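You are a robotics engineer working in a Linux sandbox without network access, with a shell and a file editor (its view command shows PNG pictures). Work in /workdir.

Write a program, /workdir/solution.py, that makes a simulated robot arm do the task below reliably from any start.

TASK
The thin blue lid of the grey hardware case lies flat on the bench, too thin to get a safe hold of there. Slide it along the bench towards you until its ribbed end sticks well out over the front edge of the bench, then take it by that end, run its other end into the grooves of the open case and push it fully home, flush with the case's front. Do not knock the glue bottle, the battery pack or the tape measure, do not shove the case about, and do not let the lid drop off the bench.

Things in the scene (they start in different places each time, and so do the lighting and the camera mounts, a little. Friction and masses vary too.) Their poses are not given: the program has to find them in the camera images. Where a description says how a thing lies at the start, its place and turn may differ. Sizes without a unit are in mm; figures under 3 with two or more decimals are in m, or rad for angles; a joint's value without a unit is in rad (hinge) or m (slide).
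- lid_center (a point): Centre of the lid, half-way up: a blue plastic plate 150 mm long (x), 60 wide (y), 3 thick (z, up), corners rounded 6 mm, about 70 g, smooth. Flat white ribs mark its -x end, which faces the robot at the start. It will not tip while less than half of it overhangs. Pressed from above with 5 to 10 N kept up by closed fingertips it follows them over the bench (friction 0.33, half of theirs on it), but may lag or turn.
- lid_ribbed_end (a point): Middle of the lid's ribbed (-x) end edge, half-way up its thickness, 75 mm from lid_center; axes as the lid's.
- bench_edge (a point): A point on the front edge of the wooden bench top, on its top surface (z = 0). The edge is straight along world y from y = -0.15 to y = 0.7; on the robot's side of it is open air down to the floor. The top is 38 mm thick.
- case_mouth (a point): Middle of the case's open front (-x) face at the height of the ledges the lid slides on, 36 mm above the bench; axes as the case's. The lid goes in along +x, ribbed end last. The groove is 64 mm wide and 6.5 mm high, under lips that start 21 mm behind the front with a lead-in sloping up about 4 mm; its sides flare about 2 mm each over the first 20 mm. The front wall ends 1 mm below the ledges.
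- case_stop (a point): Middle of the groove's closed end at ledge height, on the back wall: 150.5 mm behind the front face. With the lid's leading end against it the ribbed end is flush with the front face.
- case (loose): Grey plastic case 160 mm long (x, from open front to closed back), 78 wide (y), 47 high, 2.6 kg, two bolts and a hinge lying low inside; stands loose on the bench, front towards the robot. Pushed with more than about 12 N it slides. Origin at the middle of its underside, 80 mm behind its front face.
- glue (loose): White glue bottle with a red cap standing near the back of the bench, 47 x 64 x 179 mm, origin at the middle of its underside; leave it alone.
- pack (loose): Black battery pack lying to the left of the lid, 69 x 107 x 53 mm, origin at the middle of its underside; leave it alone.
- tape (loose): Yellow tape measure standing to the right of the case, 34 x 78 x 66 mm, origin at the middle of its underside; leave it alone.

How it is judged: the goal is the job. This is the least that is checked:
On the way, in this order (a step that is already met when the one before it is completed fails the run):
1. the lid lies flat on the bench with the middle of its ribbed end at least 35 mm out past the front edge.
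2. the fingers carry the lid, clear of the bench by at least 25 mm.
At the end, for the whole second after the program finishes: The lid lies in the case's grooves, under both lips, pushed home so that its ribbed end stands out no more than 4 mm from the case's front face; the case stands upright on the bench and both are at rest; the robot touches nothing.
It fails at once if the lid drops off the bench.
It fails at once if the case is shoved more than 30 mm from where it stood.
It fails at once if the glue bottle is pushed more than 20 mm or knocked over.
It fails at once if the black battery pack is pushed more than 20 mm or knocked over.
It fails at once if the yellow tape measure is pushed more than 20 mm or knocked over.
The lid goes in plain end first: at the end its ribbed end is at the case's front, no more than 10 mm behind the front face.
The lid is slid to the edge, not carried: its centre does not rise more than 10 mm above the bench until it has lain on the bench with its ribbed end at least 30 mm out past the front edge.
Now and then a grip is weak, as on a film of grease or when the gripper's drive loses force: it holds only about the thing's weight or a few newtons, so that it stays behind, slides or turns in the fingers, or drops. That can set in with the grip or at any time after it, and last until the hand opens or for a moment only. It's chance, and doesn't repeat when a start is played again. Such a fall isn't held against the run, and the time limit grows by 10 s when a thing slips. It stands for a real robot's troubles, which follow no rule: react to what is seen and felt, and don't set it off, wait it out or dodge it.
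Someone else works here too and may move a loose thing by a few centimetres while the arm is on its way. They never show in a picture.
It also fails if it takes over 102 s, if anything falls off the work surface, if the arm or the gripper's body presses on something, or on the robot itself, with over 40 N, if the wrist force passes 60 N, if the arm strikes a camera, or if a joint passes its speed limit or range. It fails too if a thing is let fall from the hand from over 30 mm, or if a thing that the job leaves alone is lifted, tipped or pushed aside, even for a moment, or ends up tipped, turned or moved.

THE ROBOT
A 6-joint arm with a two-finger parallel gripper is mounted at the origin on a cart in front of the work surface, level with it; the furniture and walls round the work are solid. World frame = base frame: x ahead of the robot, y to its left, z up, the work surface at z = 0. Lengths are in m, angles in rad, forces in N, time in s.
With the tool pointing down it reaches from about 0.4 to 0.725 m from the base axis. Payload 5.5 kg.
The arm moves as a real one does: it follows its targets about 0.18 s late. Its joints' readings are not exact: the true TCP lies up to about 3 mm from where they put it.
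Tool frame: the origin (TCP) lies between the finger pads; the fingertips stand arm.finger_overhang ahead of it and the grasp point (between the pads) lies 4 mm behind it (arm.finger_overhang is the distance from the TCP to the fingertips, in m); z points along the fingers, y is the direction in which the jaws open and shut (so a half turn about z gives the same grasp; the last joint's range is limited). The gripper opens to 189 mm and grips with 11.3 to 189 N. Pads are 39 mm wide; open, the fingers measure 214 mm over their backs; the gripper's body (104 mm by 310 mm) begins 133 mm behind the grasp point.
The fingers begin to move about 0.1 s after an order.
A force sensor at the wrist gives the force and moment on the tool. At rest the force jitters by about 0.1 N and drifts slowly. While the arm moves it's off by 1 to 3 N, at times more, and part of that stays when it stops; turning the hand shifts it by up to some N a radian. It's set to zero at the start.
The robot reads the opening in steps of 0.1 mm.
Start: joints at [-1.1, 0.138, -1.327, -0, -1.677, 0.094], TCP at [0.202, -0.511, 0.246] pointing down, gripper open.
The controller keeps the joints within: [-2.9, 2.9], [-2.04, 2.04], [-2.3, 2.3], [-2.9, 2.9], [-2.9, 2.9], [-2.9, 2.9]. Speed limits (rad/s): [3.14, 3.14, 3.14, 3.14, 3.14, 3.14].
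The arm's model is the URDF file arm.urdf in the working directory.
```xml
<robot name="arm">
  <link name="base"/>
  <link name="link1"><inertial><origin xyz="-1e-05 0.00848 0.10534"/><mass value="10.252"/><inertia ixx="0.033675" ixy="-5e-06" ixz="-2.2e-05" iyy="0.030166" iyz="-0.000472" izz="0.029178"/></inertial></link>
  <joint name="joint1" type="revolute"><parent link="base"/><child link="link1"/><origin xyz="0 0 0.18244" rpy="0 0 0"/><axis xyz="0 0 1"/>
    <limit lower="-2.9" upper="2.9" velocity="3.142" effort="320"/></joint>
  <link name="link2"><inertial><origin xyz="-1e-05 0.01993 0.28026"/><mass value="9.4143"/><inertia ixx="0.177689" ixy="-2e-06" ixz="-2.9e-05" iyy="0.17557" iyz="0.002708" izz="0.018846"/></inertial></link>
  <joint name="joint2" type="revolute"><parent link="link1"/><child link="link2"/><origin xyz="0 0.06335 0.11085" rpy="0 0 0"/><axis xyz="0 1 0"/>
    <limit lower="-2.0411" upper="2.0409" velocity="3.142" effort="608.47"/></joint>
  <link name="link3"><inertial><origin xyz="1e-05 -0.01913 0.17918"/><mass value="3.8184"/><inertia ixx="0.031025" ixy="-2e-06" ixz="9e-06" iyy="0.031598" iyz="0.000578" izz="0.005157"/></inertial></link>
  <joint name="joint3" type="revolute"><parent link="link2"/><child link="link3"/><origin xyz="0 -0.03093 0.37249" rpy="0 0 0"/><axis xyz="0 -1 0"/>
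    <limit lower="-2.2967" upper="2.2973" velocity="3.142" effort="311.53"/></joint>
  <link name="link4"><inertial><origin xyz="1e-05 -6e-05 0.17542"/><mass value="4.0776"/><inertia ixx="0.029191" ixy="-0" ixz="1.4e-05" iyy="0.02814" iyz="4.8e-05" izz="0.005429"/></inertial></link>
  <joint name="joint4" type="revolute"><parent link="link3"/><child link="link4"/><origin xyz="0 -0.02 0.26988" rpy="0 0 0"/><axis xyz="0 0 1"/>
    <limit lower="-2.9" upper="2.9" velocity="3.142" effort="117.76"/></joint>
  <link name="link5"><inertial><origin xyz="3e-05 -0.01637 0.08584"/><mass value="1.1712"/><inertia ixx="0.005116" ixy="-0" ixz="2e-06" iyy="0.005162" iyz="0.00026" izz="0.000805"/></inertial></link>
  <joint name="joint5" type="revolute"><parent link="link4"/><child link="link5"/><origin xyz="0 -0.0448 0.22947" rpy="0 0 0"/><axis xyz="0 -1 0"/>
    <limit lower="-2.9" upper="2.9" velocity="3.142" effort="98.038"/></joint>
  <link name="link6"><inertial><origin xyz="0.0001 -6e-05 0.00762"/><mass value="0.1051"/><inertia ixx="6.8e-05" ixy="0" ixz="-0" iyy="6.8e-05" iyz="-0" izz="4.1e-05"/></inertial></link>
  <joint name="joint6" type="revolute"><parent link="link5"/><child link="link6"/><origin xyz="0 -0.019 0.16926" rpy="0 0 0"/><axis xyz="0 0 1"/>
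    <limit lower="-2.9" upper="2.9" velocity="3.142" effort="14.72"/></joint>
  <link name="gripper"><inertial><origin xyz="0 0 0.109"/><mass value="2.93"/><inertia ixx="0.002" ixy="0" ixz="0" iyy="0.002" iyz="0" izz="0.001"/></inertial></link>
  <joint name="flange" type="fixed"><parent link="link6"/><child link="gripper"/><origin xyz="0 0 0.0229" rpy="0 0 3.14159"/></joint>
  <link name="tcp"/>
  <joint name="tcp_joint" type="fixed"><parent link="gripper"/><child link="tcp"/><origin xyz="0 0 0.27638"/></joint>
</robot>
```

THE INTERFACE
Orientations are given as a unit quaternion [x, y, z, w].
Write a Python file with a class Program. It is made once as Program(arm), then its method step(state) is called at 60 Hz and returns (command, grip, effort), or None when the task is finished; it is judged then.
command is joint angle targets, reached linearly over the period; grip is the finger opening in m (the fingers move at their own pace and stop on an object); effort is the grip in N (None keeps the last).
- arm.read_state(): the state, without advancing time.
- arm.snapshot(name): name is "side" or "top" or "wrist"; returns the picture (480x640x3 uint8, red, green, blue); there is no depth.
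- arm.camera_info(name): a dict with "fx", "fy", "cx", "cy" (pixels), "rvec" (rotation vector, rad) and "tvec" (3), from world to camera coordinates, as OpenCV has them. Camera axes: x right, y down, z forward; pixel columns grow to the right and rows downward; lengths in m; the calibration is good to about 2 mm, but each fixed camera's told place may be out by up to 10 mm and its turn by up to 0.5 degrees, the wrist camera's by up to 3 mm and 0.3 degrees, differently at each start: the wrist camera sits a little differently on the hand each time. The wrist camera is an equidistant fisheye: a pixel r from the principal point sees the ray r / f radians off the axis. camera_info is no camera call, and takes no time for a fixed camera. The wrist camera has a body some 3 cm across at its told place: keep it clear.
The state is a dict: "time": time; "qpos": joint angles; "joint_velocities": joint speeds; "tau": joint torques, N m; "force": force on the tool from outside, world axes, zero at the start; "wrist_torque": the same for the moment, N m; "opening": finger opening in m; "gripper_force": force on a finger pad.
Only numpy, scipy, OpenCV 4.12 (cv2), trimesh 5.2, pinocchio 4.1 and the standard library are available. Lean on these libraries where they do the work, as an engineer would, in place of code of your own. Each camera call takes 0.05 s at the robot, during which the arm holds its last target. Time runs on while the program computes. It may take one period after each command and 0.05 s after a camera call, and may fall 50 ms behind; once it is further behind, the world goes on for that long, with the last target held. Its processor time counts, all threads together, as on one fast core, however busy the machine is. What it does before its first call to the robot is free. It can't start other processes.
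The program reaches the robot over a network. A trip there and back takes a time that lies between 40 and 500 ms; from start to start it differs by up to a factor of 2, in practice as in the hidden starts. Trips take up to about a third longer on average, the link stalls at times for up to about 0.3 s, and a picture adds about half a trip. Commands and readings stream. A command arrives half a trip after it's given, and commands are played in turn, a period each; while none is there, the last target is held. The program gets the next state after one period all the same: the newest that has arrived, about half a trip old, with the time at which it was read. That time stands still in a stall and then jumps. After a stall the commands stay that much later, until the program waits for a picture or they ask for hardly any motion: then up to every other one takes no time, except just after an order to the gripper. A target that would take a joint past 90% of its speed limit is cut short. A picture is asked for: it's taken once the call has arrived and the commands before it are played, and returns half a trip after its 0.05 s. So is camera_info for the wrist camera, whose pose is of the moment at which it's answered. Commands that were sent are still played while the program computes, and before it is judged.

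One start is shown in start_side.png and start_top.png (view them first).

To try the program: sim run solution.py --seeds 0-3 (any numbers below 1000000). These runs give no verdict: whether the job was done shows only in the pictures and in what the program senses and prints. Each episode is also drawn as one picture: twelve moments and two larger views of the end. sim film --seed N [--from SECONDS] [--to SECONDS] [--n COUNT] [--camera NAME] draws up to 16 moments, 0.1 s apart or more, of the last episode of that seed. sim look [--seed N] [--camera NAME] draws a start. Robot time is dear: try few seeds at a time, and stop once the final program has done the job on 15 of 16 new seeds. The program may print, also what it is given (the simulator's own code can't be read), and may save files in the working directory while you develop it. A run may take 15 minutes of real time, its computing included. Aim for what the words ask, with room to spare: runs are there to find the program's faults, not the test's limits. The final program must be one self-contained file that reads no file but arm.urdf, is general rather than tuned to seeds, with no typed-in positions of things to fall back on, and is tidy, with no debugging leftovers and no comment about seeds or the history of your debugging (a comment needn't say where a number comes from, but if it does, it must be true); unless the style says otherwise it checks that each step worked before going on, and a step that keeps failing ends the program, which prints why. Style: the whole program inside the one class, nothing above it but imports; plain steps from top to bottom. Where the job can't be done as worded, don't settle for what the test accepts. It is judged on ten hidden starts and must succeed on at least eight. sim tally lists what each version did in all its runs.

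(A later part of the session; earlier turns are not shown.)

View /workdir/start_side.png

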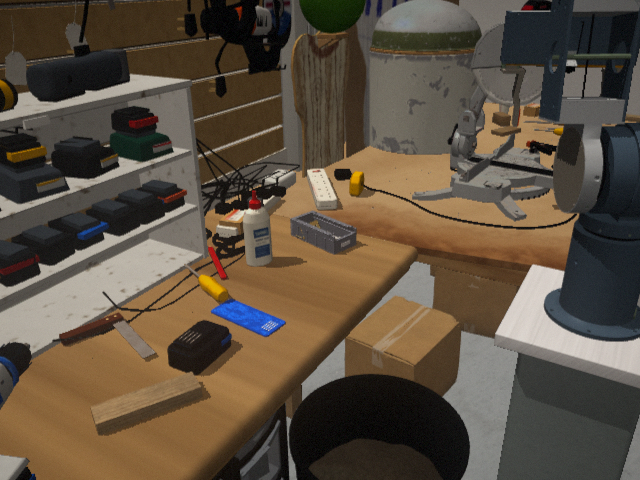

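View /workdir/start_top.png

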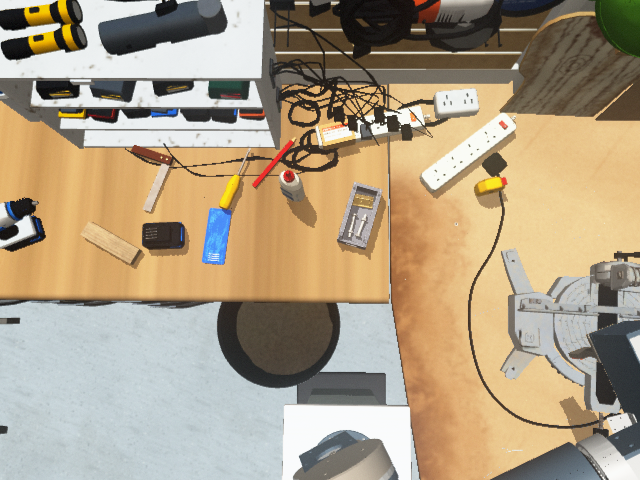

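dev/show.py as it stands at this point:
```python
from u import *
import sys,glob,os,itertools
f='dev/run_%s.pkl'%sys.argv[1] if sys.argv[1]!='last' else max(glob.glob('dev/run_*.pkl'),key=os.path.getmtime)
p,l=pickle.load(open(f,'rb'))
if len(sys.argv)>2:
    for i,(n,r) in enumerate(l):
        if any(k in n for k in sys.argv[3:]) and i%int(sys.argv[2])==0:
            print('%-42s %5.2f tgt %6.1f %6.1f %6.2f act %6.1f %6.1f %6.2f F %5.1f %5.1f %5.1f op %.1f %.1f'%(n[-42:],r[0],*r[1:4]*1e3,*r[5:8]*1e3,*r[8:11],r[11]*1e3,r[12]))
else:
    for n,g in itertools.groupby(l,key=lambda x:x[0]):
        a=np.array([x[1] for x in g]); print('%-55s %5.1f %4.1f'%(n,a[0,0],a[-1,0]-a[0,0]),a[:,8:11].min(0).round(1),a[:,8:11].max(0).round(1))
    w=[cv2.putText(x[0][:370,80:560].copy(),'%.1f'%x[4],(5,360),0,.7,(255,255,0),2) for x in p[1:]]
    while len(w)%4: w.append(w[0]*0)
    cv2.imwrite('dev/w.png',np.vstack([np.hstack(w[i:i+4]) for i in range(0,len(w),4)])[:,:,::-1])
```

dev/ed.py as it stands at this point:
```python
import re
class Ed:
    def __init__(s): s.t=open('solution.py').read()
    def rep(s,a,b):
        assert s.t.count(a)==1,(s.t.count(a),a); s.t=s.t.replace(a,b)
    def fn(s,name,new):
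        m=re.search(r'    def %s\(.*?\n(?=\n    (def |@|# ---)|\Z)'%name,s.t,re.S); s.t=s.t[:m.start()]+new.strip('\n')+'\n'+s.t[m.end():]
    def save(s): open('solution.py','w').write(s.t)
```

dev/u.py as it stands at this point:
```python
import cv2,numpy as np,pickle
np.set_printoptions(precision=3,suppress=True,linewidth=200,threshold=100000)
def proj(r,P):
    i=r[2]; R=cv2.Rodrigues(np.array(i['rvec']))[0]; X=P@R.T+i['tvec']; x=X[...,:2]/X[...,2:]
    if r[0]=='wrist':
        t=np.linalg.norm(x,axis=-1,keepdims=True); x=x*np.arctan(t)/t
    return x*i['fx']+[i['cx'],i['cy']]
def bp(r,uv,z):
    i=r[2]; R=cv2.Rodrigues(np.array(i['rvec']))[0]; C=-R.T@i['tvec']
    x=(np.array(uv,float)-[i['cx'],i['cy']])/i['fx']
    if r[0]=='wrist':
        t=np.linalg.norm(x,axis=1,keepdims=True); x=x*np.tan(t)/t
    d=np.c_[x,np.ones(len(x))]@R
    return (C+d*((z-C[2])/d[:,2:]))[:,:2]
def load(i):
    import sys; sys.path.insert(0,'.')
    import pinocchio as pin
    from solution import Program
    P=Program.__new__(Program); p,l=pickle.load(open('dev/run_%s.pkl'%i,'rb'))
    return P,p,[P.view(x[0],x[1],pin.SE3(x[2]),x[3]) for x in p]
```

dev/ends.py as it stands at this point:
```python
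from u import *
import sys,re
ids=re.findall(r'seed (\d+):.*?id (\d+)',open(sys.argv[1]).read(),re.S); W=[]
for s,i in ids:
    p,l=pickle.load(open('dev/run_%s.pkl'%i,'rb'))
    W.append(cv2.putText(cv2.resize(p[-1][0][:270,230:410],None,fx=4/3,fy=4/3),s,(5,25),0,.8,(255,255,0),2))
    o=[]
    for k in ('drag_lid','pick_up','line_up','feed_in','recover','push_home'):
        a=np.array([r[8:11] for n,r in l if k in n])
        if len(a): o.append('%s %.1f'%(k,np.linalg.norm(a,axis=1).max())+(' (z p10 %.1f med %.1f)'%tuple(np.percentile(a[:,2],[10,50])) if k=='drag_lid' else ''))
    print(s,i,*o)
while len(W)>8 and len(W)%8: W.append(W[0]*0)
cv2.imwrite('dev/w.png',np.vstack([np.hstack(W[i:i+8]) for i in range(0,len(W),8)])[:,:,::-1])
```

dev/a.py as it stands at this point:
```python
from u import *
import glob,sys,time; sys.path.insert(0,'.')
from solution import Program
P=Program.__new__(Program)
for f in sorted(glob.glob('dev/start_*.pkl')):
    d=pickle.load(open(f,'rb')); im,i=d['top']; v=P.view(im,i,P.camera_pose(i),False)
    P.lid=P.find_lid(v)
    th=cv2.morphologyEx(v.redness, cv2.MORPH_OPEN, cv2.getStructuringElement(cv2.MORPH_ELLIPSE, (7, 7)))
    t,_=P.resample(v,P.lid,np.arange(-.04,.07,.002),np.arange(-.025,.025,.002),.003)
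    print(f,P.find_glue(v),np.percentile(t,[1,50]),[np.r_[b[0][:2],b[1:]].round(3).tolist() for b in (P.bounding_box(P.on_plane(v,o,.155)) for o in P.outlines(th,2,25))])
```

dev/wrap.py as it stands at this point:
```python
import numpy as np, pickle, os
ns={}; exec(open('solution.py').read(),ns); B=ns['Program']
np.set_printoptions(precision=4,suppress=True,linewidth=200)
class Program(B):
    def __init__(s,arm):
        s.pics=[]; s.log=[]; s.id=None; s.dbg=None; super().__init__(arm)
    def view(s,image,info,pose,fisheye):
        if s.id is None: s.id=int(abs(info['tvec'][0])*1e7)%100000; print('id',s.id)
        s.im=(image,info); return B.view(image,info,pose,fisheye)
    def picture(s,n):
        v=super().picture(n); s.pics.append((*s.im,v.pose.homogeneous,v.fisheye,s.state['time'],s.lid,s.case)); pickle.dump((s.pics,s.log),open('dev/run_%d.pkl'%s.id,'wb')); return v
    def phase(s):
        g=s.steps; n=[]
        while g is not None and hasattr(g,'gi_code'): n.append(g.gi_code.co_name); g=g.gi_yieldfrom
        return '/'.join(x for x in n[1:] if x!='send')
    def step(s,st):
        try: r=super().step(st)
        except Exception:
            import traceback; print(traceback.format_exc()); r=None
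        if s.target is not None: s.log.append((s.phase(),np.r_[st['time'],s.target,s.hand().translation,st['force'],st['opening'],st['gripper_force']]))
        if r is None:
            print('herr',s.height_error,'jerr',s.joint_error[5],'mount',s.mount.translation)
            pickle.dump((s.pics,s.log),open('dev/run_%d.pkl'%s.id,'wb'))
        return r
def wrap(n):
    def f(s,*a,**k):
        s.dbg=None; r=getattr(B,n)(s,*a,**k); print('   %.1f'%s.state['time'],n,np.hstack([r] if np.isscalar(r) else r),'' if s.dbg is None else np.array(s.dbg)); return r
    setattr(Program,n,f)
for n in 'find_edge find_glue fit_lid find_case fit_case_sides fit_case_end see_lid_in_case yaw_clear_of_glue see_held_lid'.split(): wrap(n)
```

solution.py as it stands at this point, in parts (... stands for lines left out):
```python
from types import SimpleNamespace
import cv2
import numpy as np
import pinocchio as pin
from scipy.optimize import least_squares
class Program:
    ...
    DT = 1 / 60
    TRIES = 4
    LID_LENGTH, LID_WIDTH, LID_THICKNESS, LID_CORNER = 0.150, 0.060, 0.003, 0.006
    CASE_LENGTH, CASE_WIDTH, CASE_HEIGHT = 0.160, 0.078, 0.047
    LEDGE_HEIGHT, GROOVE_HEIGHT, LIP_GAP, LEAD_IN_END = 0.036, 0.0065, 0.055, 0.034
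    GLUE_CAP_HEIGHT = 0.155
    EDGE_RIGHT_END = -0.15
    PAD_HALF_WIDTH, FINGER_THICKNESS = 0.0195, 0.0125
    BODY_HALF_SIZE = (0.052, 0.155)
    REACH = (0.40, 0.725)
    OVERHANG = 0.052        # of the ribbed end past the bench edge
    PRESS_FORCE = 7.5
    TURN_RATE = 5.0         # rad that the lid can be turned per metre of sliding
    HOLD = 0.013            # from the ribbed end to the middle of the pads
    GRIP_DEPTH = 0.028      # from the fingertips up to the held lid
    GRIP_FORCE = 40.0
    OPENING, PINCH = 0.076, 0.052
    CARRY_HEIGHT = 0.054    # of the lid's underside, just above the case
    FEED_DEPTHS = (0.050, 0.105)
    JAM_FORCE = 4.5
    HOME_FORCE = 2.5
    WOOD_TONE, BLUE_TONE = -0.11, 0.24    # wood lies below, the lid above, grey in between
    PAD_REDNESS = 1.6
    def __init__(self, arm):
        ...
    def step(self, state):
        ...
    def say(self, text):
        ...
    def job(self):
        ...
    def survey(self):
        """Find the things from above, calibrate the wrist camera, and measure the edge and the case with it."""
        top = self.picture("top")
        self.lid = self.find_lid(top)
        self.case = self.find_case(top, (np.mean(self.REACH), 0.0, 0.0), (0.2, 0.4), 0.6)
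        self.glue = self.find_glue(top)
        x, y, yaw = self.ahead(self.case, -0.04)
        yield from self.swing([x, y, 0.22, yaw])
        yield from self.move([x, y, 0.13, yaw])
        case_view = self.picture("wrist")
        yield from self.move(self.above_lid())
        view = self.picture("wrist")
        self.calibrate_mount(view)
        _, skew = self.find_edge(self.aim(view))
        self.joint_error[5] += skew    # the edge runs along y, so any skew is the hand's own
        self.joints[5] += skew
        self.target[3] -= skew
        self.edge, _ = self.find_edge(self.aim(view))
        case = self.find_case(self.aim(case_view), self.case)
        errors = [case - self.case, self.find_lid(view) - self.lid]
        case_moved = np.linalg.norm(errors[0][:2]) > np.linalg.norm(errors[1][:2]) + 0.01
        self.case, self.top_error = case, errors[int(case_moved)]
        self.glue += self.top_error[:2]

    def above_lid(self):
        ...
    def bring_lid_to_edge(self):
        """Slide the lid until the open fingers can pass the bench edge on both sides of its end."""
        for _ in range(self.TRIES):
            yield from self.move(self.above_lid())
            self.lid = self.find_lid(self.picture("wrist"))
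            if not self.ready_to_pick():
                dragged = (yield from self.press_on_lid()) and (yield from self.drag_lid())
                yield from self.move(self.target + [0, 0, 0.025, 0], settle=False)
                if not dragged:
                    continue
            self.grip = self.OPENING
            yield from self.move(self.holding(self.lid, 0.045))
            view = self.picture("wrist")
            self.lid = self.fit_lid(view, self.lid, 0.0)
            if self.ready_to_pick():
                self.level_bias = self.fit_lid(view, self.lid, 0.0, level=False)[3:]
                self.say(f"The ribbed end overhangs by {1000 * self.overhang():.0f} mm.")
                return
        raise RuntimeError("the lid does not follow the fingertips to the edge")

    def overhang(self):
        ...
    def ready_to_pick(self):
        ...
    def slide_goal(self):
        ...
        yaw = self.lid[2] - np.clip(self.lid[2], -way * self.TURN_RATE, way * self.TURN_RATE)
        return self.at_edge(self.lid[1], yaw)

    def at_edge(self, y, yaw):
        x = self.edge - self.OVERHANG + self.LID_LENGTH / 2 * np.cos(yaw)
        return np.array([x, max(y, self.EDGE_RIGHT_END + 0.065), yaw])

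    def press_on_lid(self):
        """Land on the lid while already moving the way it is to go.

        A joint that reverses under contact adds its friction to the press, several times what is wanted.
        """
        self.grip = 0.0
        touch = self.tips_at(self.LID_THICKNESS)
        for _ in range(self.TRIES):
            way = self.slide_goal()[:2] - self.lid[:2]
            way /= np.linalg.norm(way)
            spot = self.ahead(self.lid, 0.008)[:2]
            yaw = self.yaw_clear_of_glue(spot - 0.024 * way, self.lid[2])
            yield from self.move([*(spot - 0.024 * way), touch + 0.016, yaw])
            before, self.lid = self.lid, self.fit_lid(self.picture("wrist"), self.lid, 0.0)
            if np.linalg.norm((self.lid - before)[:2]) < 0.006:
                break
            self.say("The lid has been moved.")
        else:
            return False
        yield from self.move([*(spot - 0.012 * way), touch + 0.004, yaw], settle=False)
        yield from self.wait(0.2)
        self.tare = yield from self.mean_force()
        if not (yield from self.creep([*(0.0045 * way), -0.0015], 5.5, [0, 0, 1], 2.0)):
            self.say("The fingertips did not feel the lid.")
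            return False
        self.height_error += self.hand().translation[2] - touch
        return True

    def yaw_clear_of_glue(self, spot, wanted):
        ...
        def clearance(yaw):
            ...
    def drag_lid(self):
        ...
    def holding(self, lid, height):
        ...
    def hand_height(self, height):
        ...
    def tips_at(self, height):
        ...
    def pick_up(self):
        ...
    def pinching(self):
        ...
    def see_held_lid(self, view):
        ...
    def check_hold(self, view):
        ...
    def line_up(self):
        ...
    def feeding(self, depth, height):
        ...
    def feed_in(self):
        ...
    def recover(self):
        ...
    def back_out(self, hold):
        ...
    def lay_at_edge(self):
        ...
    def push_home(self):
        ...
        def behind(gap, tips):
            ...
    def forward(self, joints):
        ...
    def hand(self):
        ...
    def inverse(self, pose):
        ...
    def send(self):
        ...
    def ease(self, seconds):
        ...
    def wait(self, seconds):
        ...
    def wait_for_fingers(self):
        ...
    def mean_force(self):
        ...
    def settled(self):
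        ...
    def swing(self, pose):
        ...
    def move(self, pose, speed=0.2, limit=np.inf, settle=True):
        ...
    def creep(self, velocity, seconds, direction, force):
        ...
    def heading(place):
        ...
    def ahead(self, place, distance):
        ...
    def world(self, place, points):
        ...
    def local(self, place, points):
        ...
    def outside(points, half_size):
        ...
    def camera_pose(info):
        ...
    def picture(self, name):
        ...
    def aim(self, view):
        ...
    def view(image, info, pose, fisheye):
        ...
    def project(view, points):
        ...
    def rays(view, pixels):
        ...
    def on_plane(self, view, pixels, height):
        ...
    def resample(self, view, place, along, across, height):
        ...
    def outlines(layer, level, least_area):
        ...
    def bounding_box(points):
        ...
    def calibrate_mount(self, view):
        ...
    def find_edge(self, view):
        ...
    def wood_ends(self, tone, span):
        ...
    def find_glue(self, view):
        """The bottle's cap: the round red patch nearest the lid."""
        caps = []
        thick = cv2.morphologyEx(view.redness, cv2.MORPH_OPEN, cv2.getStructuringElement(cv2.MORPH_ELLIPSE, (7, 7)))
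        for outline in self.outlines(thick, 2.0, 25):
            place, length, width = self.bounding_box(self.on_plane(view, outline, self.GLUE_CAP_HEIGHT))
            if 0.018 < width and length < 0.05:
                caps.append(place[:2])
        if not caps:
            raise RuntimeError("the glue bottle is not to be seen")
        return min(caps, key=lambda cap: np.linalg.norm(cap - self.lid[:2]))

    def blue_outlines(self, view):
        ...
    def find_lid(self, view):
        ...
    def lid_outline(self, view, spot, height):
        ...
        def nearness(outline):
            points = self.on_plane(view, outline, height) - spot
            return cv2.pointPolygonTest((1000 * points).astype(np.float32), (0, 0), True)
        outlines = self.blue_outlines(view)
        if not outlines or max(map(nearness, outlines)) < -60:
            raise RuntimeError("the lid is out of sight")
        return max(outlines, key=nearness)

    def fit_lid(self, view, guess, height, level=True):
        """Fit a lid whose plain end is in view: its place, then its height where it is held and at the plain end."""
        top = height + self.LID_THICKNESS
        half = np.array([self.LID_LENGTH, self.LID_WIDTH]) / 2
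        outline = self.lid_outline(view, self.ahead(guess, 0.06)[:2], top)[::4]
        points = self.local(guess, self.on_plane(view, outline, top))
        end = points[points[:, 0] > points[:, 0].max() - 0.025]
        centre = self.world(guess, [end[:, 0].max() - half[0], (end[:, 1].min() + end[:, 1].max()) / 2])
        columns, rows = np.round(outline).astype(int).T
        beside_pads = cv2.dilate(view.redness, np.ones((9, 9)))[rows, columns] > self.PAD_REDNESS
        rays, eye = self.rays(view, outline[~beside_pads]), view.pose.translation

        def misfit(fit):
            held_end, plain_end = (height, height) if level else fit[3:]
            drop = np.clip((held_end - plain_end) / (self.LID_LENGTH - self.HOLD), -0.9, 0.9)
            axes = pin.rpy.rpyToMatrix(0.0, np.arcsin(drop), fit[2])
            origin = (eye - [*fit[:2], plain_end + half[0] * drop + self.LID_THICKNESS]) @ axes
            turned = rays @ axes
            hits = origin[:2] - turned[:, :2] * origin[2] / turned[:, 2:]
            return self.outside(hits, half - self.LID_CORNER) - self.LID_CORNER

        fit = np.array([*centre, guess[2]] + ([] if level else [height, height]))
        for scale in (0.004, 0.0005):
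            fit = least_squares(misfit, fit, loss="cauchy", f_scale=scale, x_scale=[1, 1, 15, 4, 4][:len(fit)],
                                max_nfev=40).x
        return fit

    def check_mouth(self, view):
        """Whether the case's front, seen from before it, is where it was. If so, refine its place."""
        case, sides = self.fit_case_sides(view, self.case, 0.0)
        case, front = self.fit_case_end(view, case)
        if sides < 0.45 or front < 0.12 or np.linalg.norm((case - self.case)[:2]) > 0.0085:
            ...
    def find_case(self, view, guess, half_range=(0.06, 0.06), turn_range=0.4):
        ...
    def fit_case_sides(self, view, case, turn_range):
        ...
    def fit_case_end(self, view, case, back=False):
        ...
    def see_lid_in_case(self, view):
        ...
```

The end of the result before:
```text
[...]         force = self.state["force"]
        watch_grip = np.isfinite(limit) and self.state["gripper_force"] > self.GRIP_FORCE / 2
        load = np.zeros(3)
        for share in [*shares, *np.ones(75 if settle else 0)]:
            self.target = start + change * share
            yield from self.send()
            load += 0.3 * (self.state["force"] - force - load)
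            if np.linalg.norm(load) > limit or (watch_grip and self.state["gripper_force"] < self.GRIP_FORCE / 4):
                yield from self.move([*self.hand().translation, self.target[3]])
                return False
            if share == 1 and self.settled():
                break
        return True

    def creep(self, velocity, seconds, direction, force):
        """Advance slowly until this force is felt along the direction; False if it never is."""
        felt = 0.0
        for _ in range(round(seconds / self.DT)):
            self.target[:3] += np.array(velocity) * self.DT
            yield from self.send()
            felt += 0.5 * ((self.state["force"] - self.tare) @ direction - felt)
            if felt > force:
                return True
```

```bash
cd /workdir; python3 dev/show.py 70392 1 pick_up | cut -c42- | awk '$1>25.38&&$1<25.6{print $1,$15,$16}' | paste -sd'|'
cat > dev/e9.py <<'E'
from ed import Ed
e=Ed()
e.rep('''            if not self.ready_to_pick():
                dragged = (yield from self.press_on_lid()) and (yield from self.drag_lid())
                yield from self.move(self.target + [0, 0, 0.025, 0], settle=False)
                if not dragged:
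                    continue
            self.grip = self.OPENING
''','''            placed = self.ready_to_pick()
            if not placed:
                placed = (yield from self.press_on_lid()) and (yield from self.drag_lid())
                yield from self.move(self.target + [0, 0, 0.025, 0], settle=False)
            self.grip = self.OPENING
            if not placed:
                continue
''')
e.rep('''        errors = [case - self.case, self.find_lid(view) - self.lid]
        case_moved = np.linalg.norm(errors[0][:2]) > np.linalg.norm(errors[1][:2]) + 0.01
        self.case, self.top_error = case, errors[int(case_moved)]
''','''        # The top camera's error shows in the case, or in the lid if the case was moved meanwhile.
        by_case, by_lid = case - self.case, self.find_lid(view) - self.lid
        case_moved = np.linalg.norm(by_case[:2]) > np.linalg.norm(by_lid[:2]) + 0.01
        self.case, self.top_error = case, by_lid if case_moved else by_case
''')
e.save()
E
python3 dev/e9.py; sim run solution.py --seeds 100-105
```

```text
25.39 58.2 40.0|25.40 58.2 40.0|25.40 58.2 40.0|25.42 58.3 29.9|25.43 58.5 20.8|25.45 58.6 17.5|25.47 58.8 16.1|25.50 58.8 16.1|25.52 58.2 8.7|25.53 56.4 0.1|25.55 55.1 0.0|25.57 53.8 0.0|25.59 53.2 0.0
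seed 100: ran (1.91 s, 0.21 s of it while the program computed)
  peaks (forces smoothed over 0.04 s; joint_speed as a share of its limit): {'wrist_N': 0.05, 'joint_speed': 0.0}
  printed:
      0.3 s  Giving up: the glue bottle is not to be seen.
seed 101: ran (48.7 s, 1.02 s of it while the program computed)
  peaks (forces smoothed over 0.04 s; joint_speed as a share of its limit): {'wrist_N': 8.72, 'joint_speed': 0.29}
  printed:
     20.4 s  The ribbed end overhangs by 51 mm.
     37.9 s  The lid is 105 mm into the grooves.
     47.2 s  The ribbed end stands -0.9 mm out of the case.
     47.2 s  The lid is home.
seed 102: ran (49.76 s, 0.92 s of it while the program computed)
  peaks (forces smoothed over 0.04 s; joint_speed as a share of its limit): {'wrist_N': 9.14, 'joint_speed': 0.29}; upsets: ['lid was moved 26 mm at 5.6 s']
  printed:
     19.8 s  The ribbed end overhangs by 52 mm.
     37.2 s  The lid is 104 mm into the grooves.
     48.2 s  The ribbed end stands 0.1 mm out of the case.
     48.2 s  The lid is home.
seed 103: ran (50.66 s, 0.85 s of it while the program computed)
  peaks (forces smoothed over 0.04 s; joint_speed as a share of its limit): {'wrist_N': 8.79, 'joint_speed': 0.3}; upsets: ['lid was moved 18 mm at 5.7 s']
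  printed:
     21.9 s  The ribbed end overhangs by 51 mm.
     38.9 s  The lid is 105 mm into the grooves.
     49.2 s  The ribbed end stands -0.8 mm out of the case.
     49.2 s  The lid is home.
seed 104: ran (49.14 s, 0.97 s of it while the program computed)
  peaks (forces smoothed over 0.04 s; joint_speed as a share of its limit): {'wrist_N': 7.75, 'joint_speed': 0.28}
  printed:
     21.1 s  The ribbed end overhangs by 51 mm.
     38.1 s  The lid is 105 mm into the grooves.
     47.7 s  The ribbed end stands -0.1 mm out of the case.
     47.7 s  The lid is home.
seed 105: stopped at 10.28 s: the force at the wrist passed 60 N (10.28 s, 0.61 s of it while the program computed)
  peaks (forces smoothed over 0.04 s; joint_speed as a share of its limit): {'wrist_N': 66.36, 'joint_speed': 0.3}; upsets: ['lid was moved 29 mm at 5.8 s']
seed 101 drawn, picture: /workdir/pics/film_38_101.png
seed 102 drawn, picture: /workdir/pics/film_38_102.png
seed 103 drawn, picture: /workdir/pics/film_38_103.png
seed 104 drawn, picture: /workdir/pics/film_38_104.png
seed 105 drawn, picture: /workdir/pics/film_38_105.png
6 run
```

```bash
cd /workdir; sim run dev/wrap.py --seeds 100,105 | tee dev/o.txt; cat > dev/a.py <<'E'
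from u import *
import re
a,b=re.findall(r'id (\d+)\n',open('dev/o.txt').read())
P,p,v=load(a); P,q,w=load(b)
z=lambda im,x,y,W,H,k:cv2.resize(im[y:y+H,x:x+W],None,fx=k,fy=k,interpolation=cv2.INTER_CUBIC)
r=np.dstack([np.clip(v[0].redness*80,0,255).astype('u1')]*3)
th=cv2.morphologyEx(v[0].redness, cv2.MORPH_OPEN, cv2.getStructuringElement(cv2.MORPH_ELLIPSE, (7, 7))); print(th[140:220,230:340].max(),v[0].redness[140:220,230:340].max())
cv2.imwrite('dev/w.png',np.vstack([np.hstack([z(p[0][0],200,120,160,120,4),z(r,200,120,160,120,4)]),np.hstack([q[0][0],q[-1][0]])])[:,:,::-1])
E
python3 dev/a.py
```

View /workdir/dev/w.png

View /workdir/pics/film_38_105.png

```text
seed 100: ran (1.82 s, 0.12 s of it while the program computed)
  peaks (forces smoothed over 0.04 s; joint_speed as a share of its limit): {'wrist_N': 0.05, 'joint_speed': 0.0}
  printed:
    id 36944
       0.3 fit_lid [0.5139 0.3265 0.282 ] 
       0.3 fit_case_sides [ 0.5884 -0.0968 -0.17    0.4383] 
       0.3 fit_case_end [ 0.5896 -0.097  -0.17    0.1827] 
       0.3 find_case [ 0.5896 -0.097  -0.17  ] 
      0.3 s  Giving up: the glue bottle is not to be seen.
    herr 0.0 jerr 0.0 mount [ 0.0844  0.0028 -0.2362]
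seed 105: stopped at 10.33 s: the force at the wrist passed 60 N (10.33 s, 0.65 s of it while the program computed)
  peaks (forces smoothed over 0.04 s; joint_speed as a share of its limit): {'wrist_N': 66.41, 'joint_speed': 0.3}; upsets: ['lid was moved 29 mm at 5.8 s']
  printed:
    id 96557
       0.4 fit_lid [ 0.6099  0.3058 -0.1454] 
       0.4 fit_case_sides [ 0.5648 -0.0678 -0.182   0.5125] 
       0.4 fit_case_end [ 0.5681 -0.0684 -0.182   0.324 ] 
       0.4 find_case [ 0.5681 -0.0684 -0.182 ] 
       0.4 find_glue [0.7155 0.1149] 
       7.1 find_edge [0.4139 0.018 ] 
       7.1 find_edge [0.4139 0.    ] 
       7.1 fit_case_sides [ 0.5596 -0.0817 -0.174   0.7724] 
       7.1 fit_case_end [ 0.5599 -0.0818 -0.174   0.4773] 
       7.1 find_case [ 0.5599 -0.0818 -0.174 ] 
       7.1 fit_lid [ 0.6222  0.3119 -0.1392] 
       8.6 fit_lid [ 0.6223  0.3119 -0.1394] 
       8.6 yaw_clear_of_glue [-0.25] 
seed 105 drawn, picture: /workdir/pics/film_40_105.png
2 run
1.9440323 4.3833184
```

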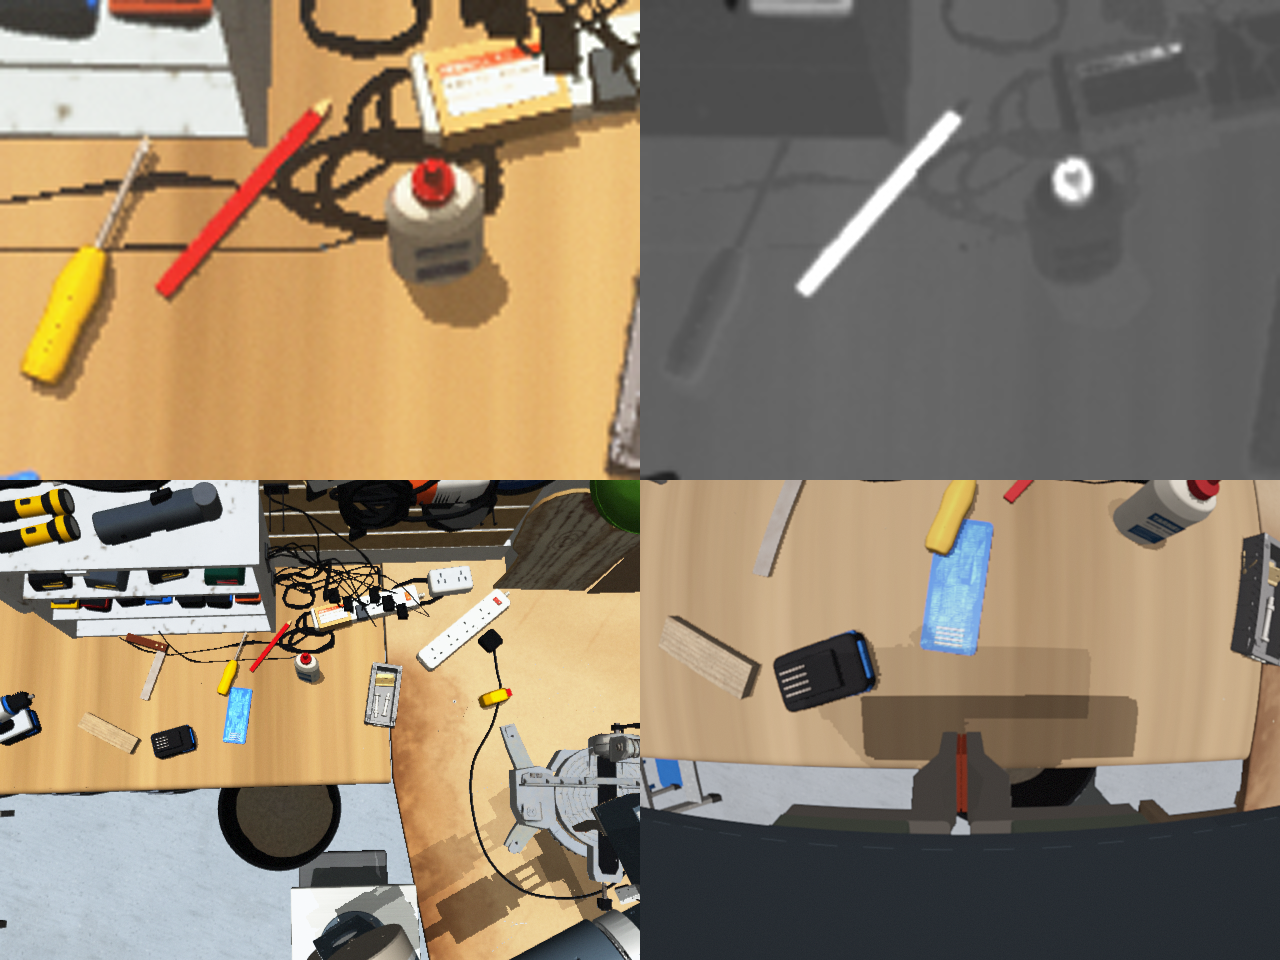

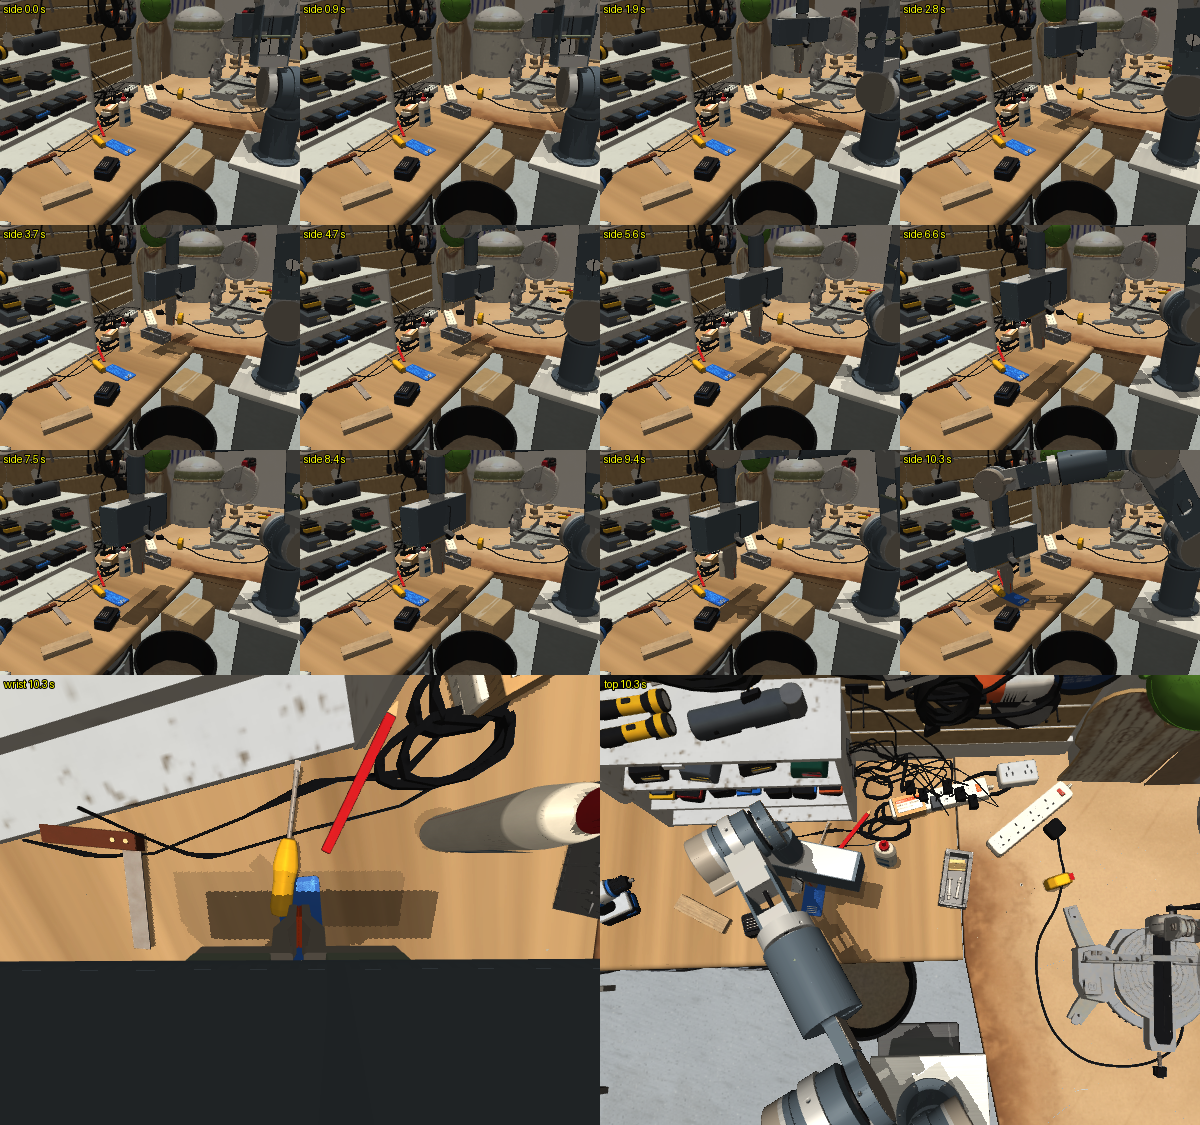

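```bash
cd /workdir; cat > dev/e10.py <<'E'
from ed import Ed
e=Ed()
e.rep('''            self.lid = self.find_lid(self.picture("wrist"))
''','''            view = self.picture("wrist")
            self.lid = self.find_lid(view)
''')
e.rep("(yield from self.press_on_lid())","(yield from self.press_on_lid(self.uncovered_length(view)))")
e.rep("def press_on_lid(self):","def press_on_lid(self, uncovered):")
e.rep("Land on the lid while already","Land on the uncovered part of the lid while already")
e.rep('''        touch = self.tips_at(self.LID_THICKNESS)
''','''        touch, run_in = self.tips_at(self.LID_THICKNESS), 0.019
        off_centre = np.clip(uncovered - 0.012 - self.PAD_HALF_WIDTH - run_in, -0.03, 0.0)
''')
e.rep("self.ahead(self.lid, 0.008)[:2]","self.ahead(self.lid, off_centre)[:2]")
e.t=e.t.replace("spot - 0.024 * way","spot - run_in * way")
e.rep("touch + 0.016","touch + 0.013")
e.rep("    def fit_lid(self",'''    def uncovered_length(self, view):
        """How far from its centre towards its plain end nothing reaches over the lid."""
        half = np.array([self.LID_LENGTH, self.LID_WIDTH]) / 2
        outline = self.lid_outline(view, self.lid[:2], self.LID_THICKNESS)
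        points = self.local(self.lid, self.on_plane(view, outline, self.LID_THICKNESS))
        covered = (self.outside(points, half) < -0.004) & (points[:, 0] > -0.02)
        return points[covered, 0].min(initial=half[0])

    def fit_lid(self''')
e.rep('''        fit = np.array([*centre, guess[2]] + ([] if level else [height, height]))
        for scale in (0.004, 0.0005):
            fit = least_squares(misfit, fit, loss="cauchy", f_scale=scale, x_scale=[1, 1, 15, 4, 4][:len(fit)],
                                max_nfev=40).x
        return fit
''','''        def refine(start, scale):
            return least_squares(misfit, start, loss="cauchy", f_scale=scale, x_scale=[1, 1, 15, 4, 4][:len(start)],
                                 max_nfev=40)

        heights = [] if level else [height, height]
        starts = [*guess, *heights], refine([*centre, guess[2], *heights], 0.004).x
        return min((refine(start, 0.0005) for start in starts), key=lambda result: result.cost).x
''')
e.rep('''        thick = cv2.morphologyEx(view.redness, cv2.MORPH_OPEN,''','''        filled = cv2.morphologyEx(view.redness, cv2.MORPH_CLOSE, np.ones((7, 7)))    # highlights are not red
        thick = cv2.morphologyEx(filled, cv2.MORPH_OPEN,''')
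e.rep("self.outlines(thick, 2.0, 25)","self.outlines(thick, 1.8, 25)")
e.save()
E
python3 dev/e10.py; sed -i 's/see_held_lid/see_held_lid uncovered_length/' dev/wrap.py; cat > dev/a.py <<'E'
from u import *
import glob,sys,time; sys.path.insert(0,'.')
from solution import Program
P=Program.__new__(Program); V=[]
for f in sorted(glob.glob('dev/start_*.pkl')):
    d=pickle.load(open(f,'rb')); im,i=d['top']; V.append(P.view(im,i,P.camera_pose(i),False))
V+=[load(i)[2][0] for i in (36944,96557)]
for v in V:
    P.lid=P.find_lid(v); print(P.find_glue(v),end=' ')
E
python3 dev/a.py; echo
cat > dev/inj2.py <<'E'
exec(open('dev/wrap.py').read())
_u=Program.uncovered_length
Program.uncovered_length=lambda s,v: 0.0 if s.id==36944 else _u(s,v)
E
sim run dev/inj2.py --seeds 100,105 > dev/o.txt; grep -v -e drawn -e printed -e fit_case -e see_ dev/o.txt; python3 dev/ends.py dev/o.txt;python3 dev/show.py 96557 >/dev/null
```

View /workdir/dev/w.png

```text
[0.729 0.081] 
seed 100: ran (49.07 s, 0.83 s of it while the program computed)
  peaks (forces smoothed over 0.04 s; joint_speed as a share of its limit): {'wrist_N': 8.31, 'joint_speed': 0.29}
    id 36944
       0.3 fit_lid [0.5139 0.3265 0.282 ] 
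       0.3 find_case [ 0.5896 -0.097  -0.17  ] 
       0.3 find_glue [0.7458 0.058 ] 
       7.2 find_edge [0.4119 0.012 ] 
       7.2 find_edge [0.4119 0.    ] 
       7.2 find_case [ 0.5939 -0.0827 -0.166 ] 
       7.2 fit_lid [0.5187 0.3417 0.2825] 
       8.2 fit_lid [0.5186 0.3421 0.2864] 
       8.2 yaw_clear_of_glue [0.2864] 
       10.4 fit_lid [0.5183 0.3429 0.2835] 
       14.2 fit_lid [0.5171 0.343  0.282 ] 
       18.0 fit_lid [0.4374 0.3356 0.0015] 
       19.8 fit_lid [0.4375 0.3353 0.0021] 
       19.8 fit_lid [ 0.4373  0.3353  0.0024 -0.0014 -0.0005] 
     19.8 s  The ribbed end overhangs by 49 mm.
       24.9 fit_lid [0.4626 0.3352 0.0034 0.053  0.0533] 
       28.1 fit_lid [ 0.5024 -0.0671 -0.166   0.054   0.0528] 
       30.3 fit_lid [ 0.5077 -0.0677 -0.1664  0.039   0.0385] 
     36.9 s  The lid is 105 mm into the grooves.
     47.5 s  The ribbed end stands 0.0 mm out of the case.
     47.5 s  The lid is home.
    herr 0.0006621104600654341 jerr 0.012000000000000052 mount [ 0.0868  0.0042 -0.2362]
seed 105: ran (24.1 s, 0.62 s of it while the program computed)
  peaks (forces smoothed over 0.04 s; joint_speed as a share of its limit): {'wrist_N': 16.15, 'joint_speed': 0.3}; upsets: ['lid was moved 29 mm at 5.8 s']
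    id 96557
       0.4 fit_lid [ 0.6099  0.3058 -0.1454] 
       0.4 find_case [ 0.5681 -0.0684 -0.182 ] 
       0.4 find_glue [0.7152 0.1145] 
       7.1 find_edge [0.4139 0.018 ] 
       7.1 find_edge [0.4139 0.    ] 
       7.1 find_case [ 0.5599 -0.0818 -0.174 ] 
       7.1 fit_lid [ 0.6223  0.3119 -0.139 ] 
       8.6 fit_lid [ 0.6223  0.3118 -0.1397] 
       8.6 uncovered_length [0.0301] 
       8.6 yaw_clear_of_glue [-0.1397] 
       10.8 fit_lid [ 0.622   0.3119 -0.1404] 
       13.4 fit_lid [ 0.6216  0.312  -0.1334] 
       20.1 fit_lid [ 0.544   0.3227 -0.1366] 
     20.1 s  The lid is not where it should be under the fingertips.
     22.7 s  Giving up: the lid is not to be seen lying on the bench.
    herr 0.0029709304658866002 jerr 0.018000000000000058 mount [ 0.0847  0.0012 -0.2362]
2 run
100 36944 drag_lid 8.8 (z p10 6.7 med 7.3) pick_up 3.8 line_up 4.0 feed_in 1.8 push_home 9.1
105 96557 drag_lid 16.3 (z p10 -0.3 med 6.5)
Traceback (most recent call last):
  File "/workdir/dev/a.py", line 9, in <module>
    P.lid=P.find_lid(v); print(P.find_glue(v),end=' ')
                               ~~~~~~~~~~~^^^
  File "/workdir/solution.py", line 629, in find_glue
    raise RuntimeError("the glue bottle is not to be seen")
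RuntimeError: the glue bottle is not to be seen
```

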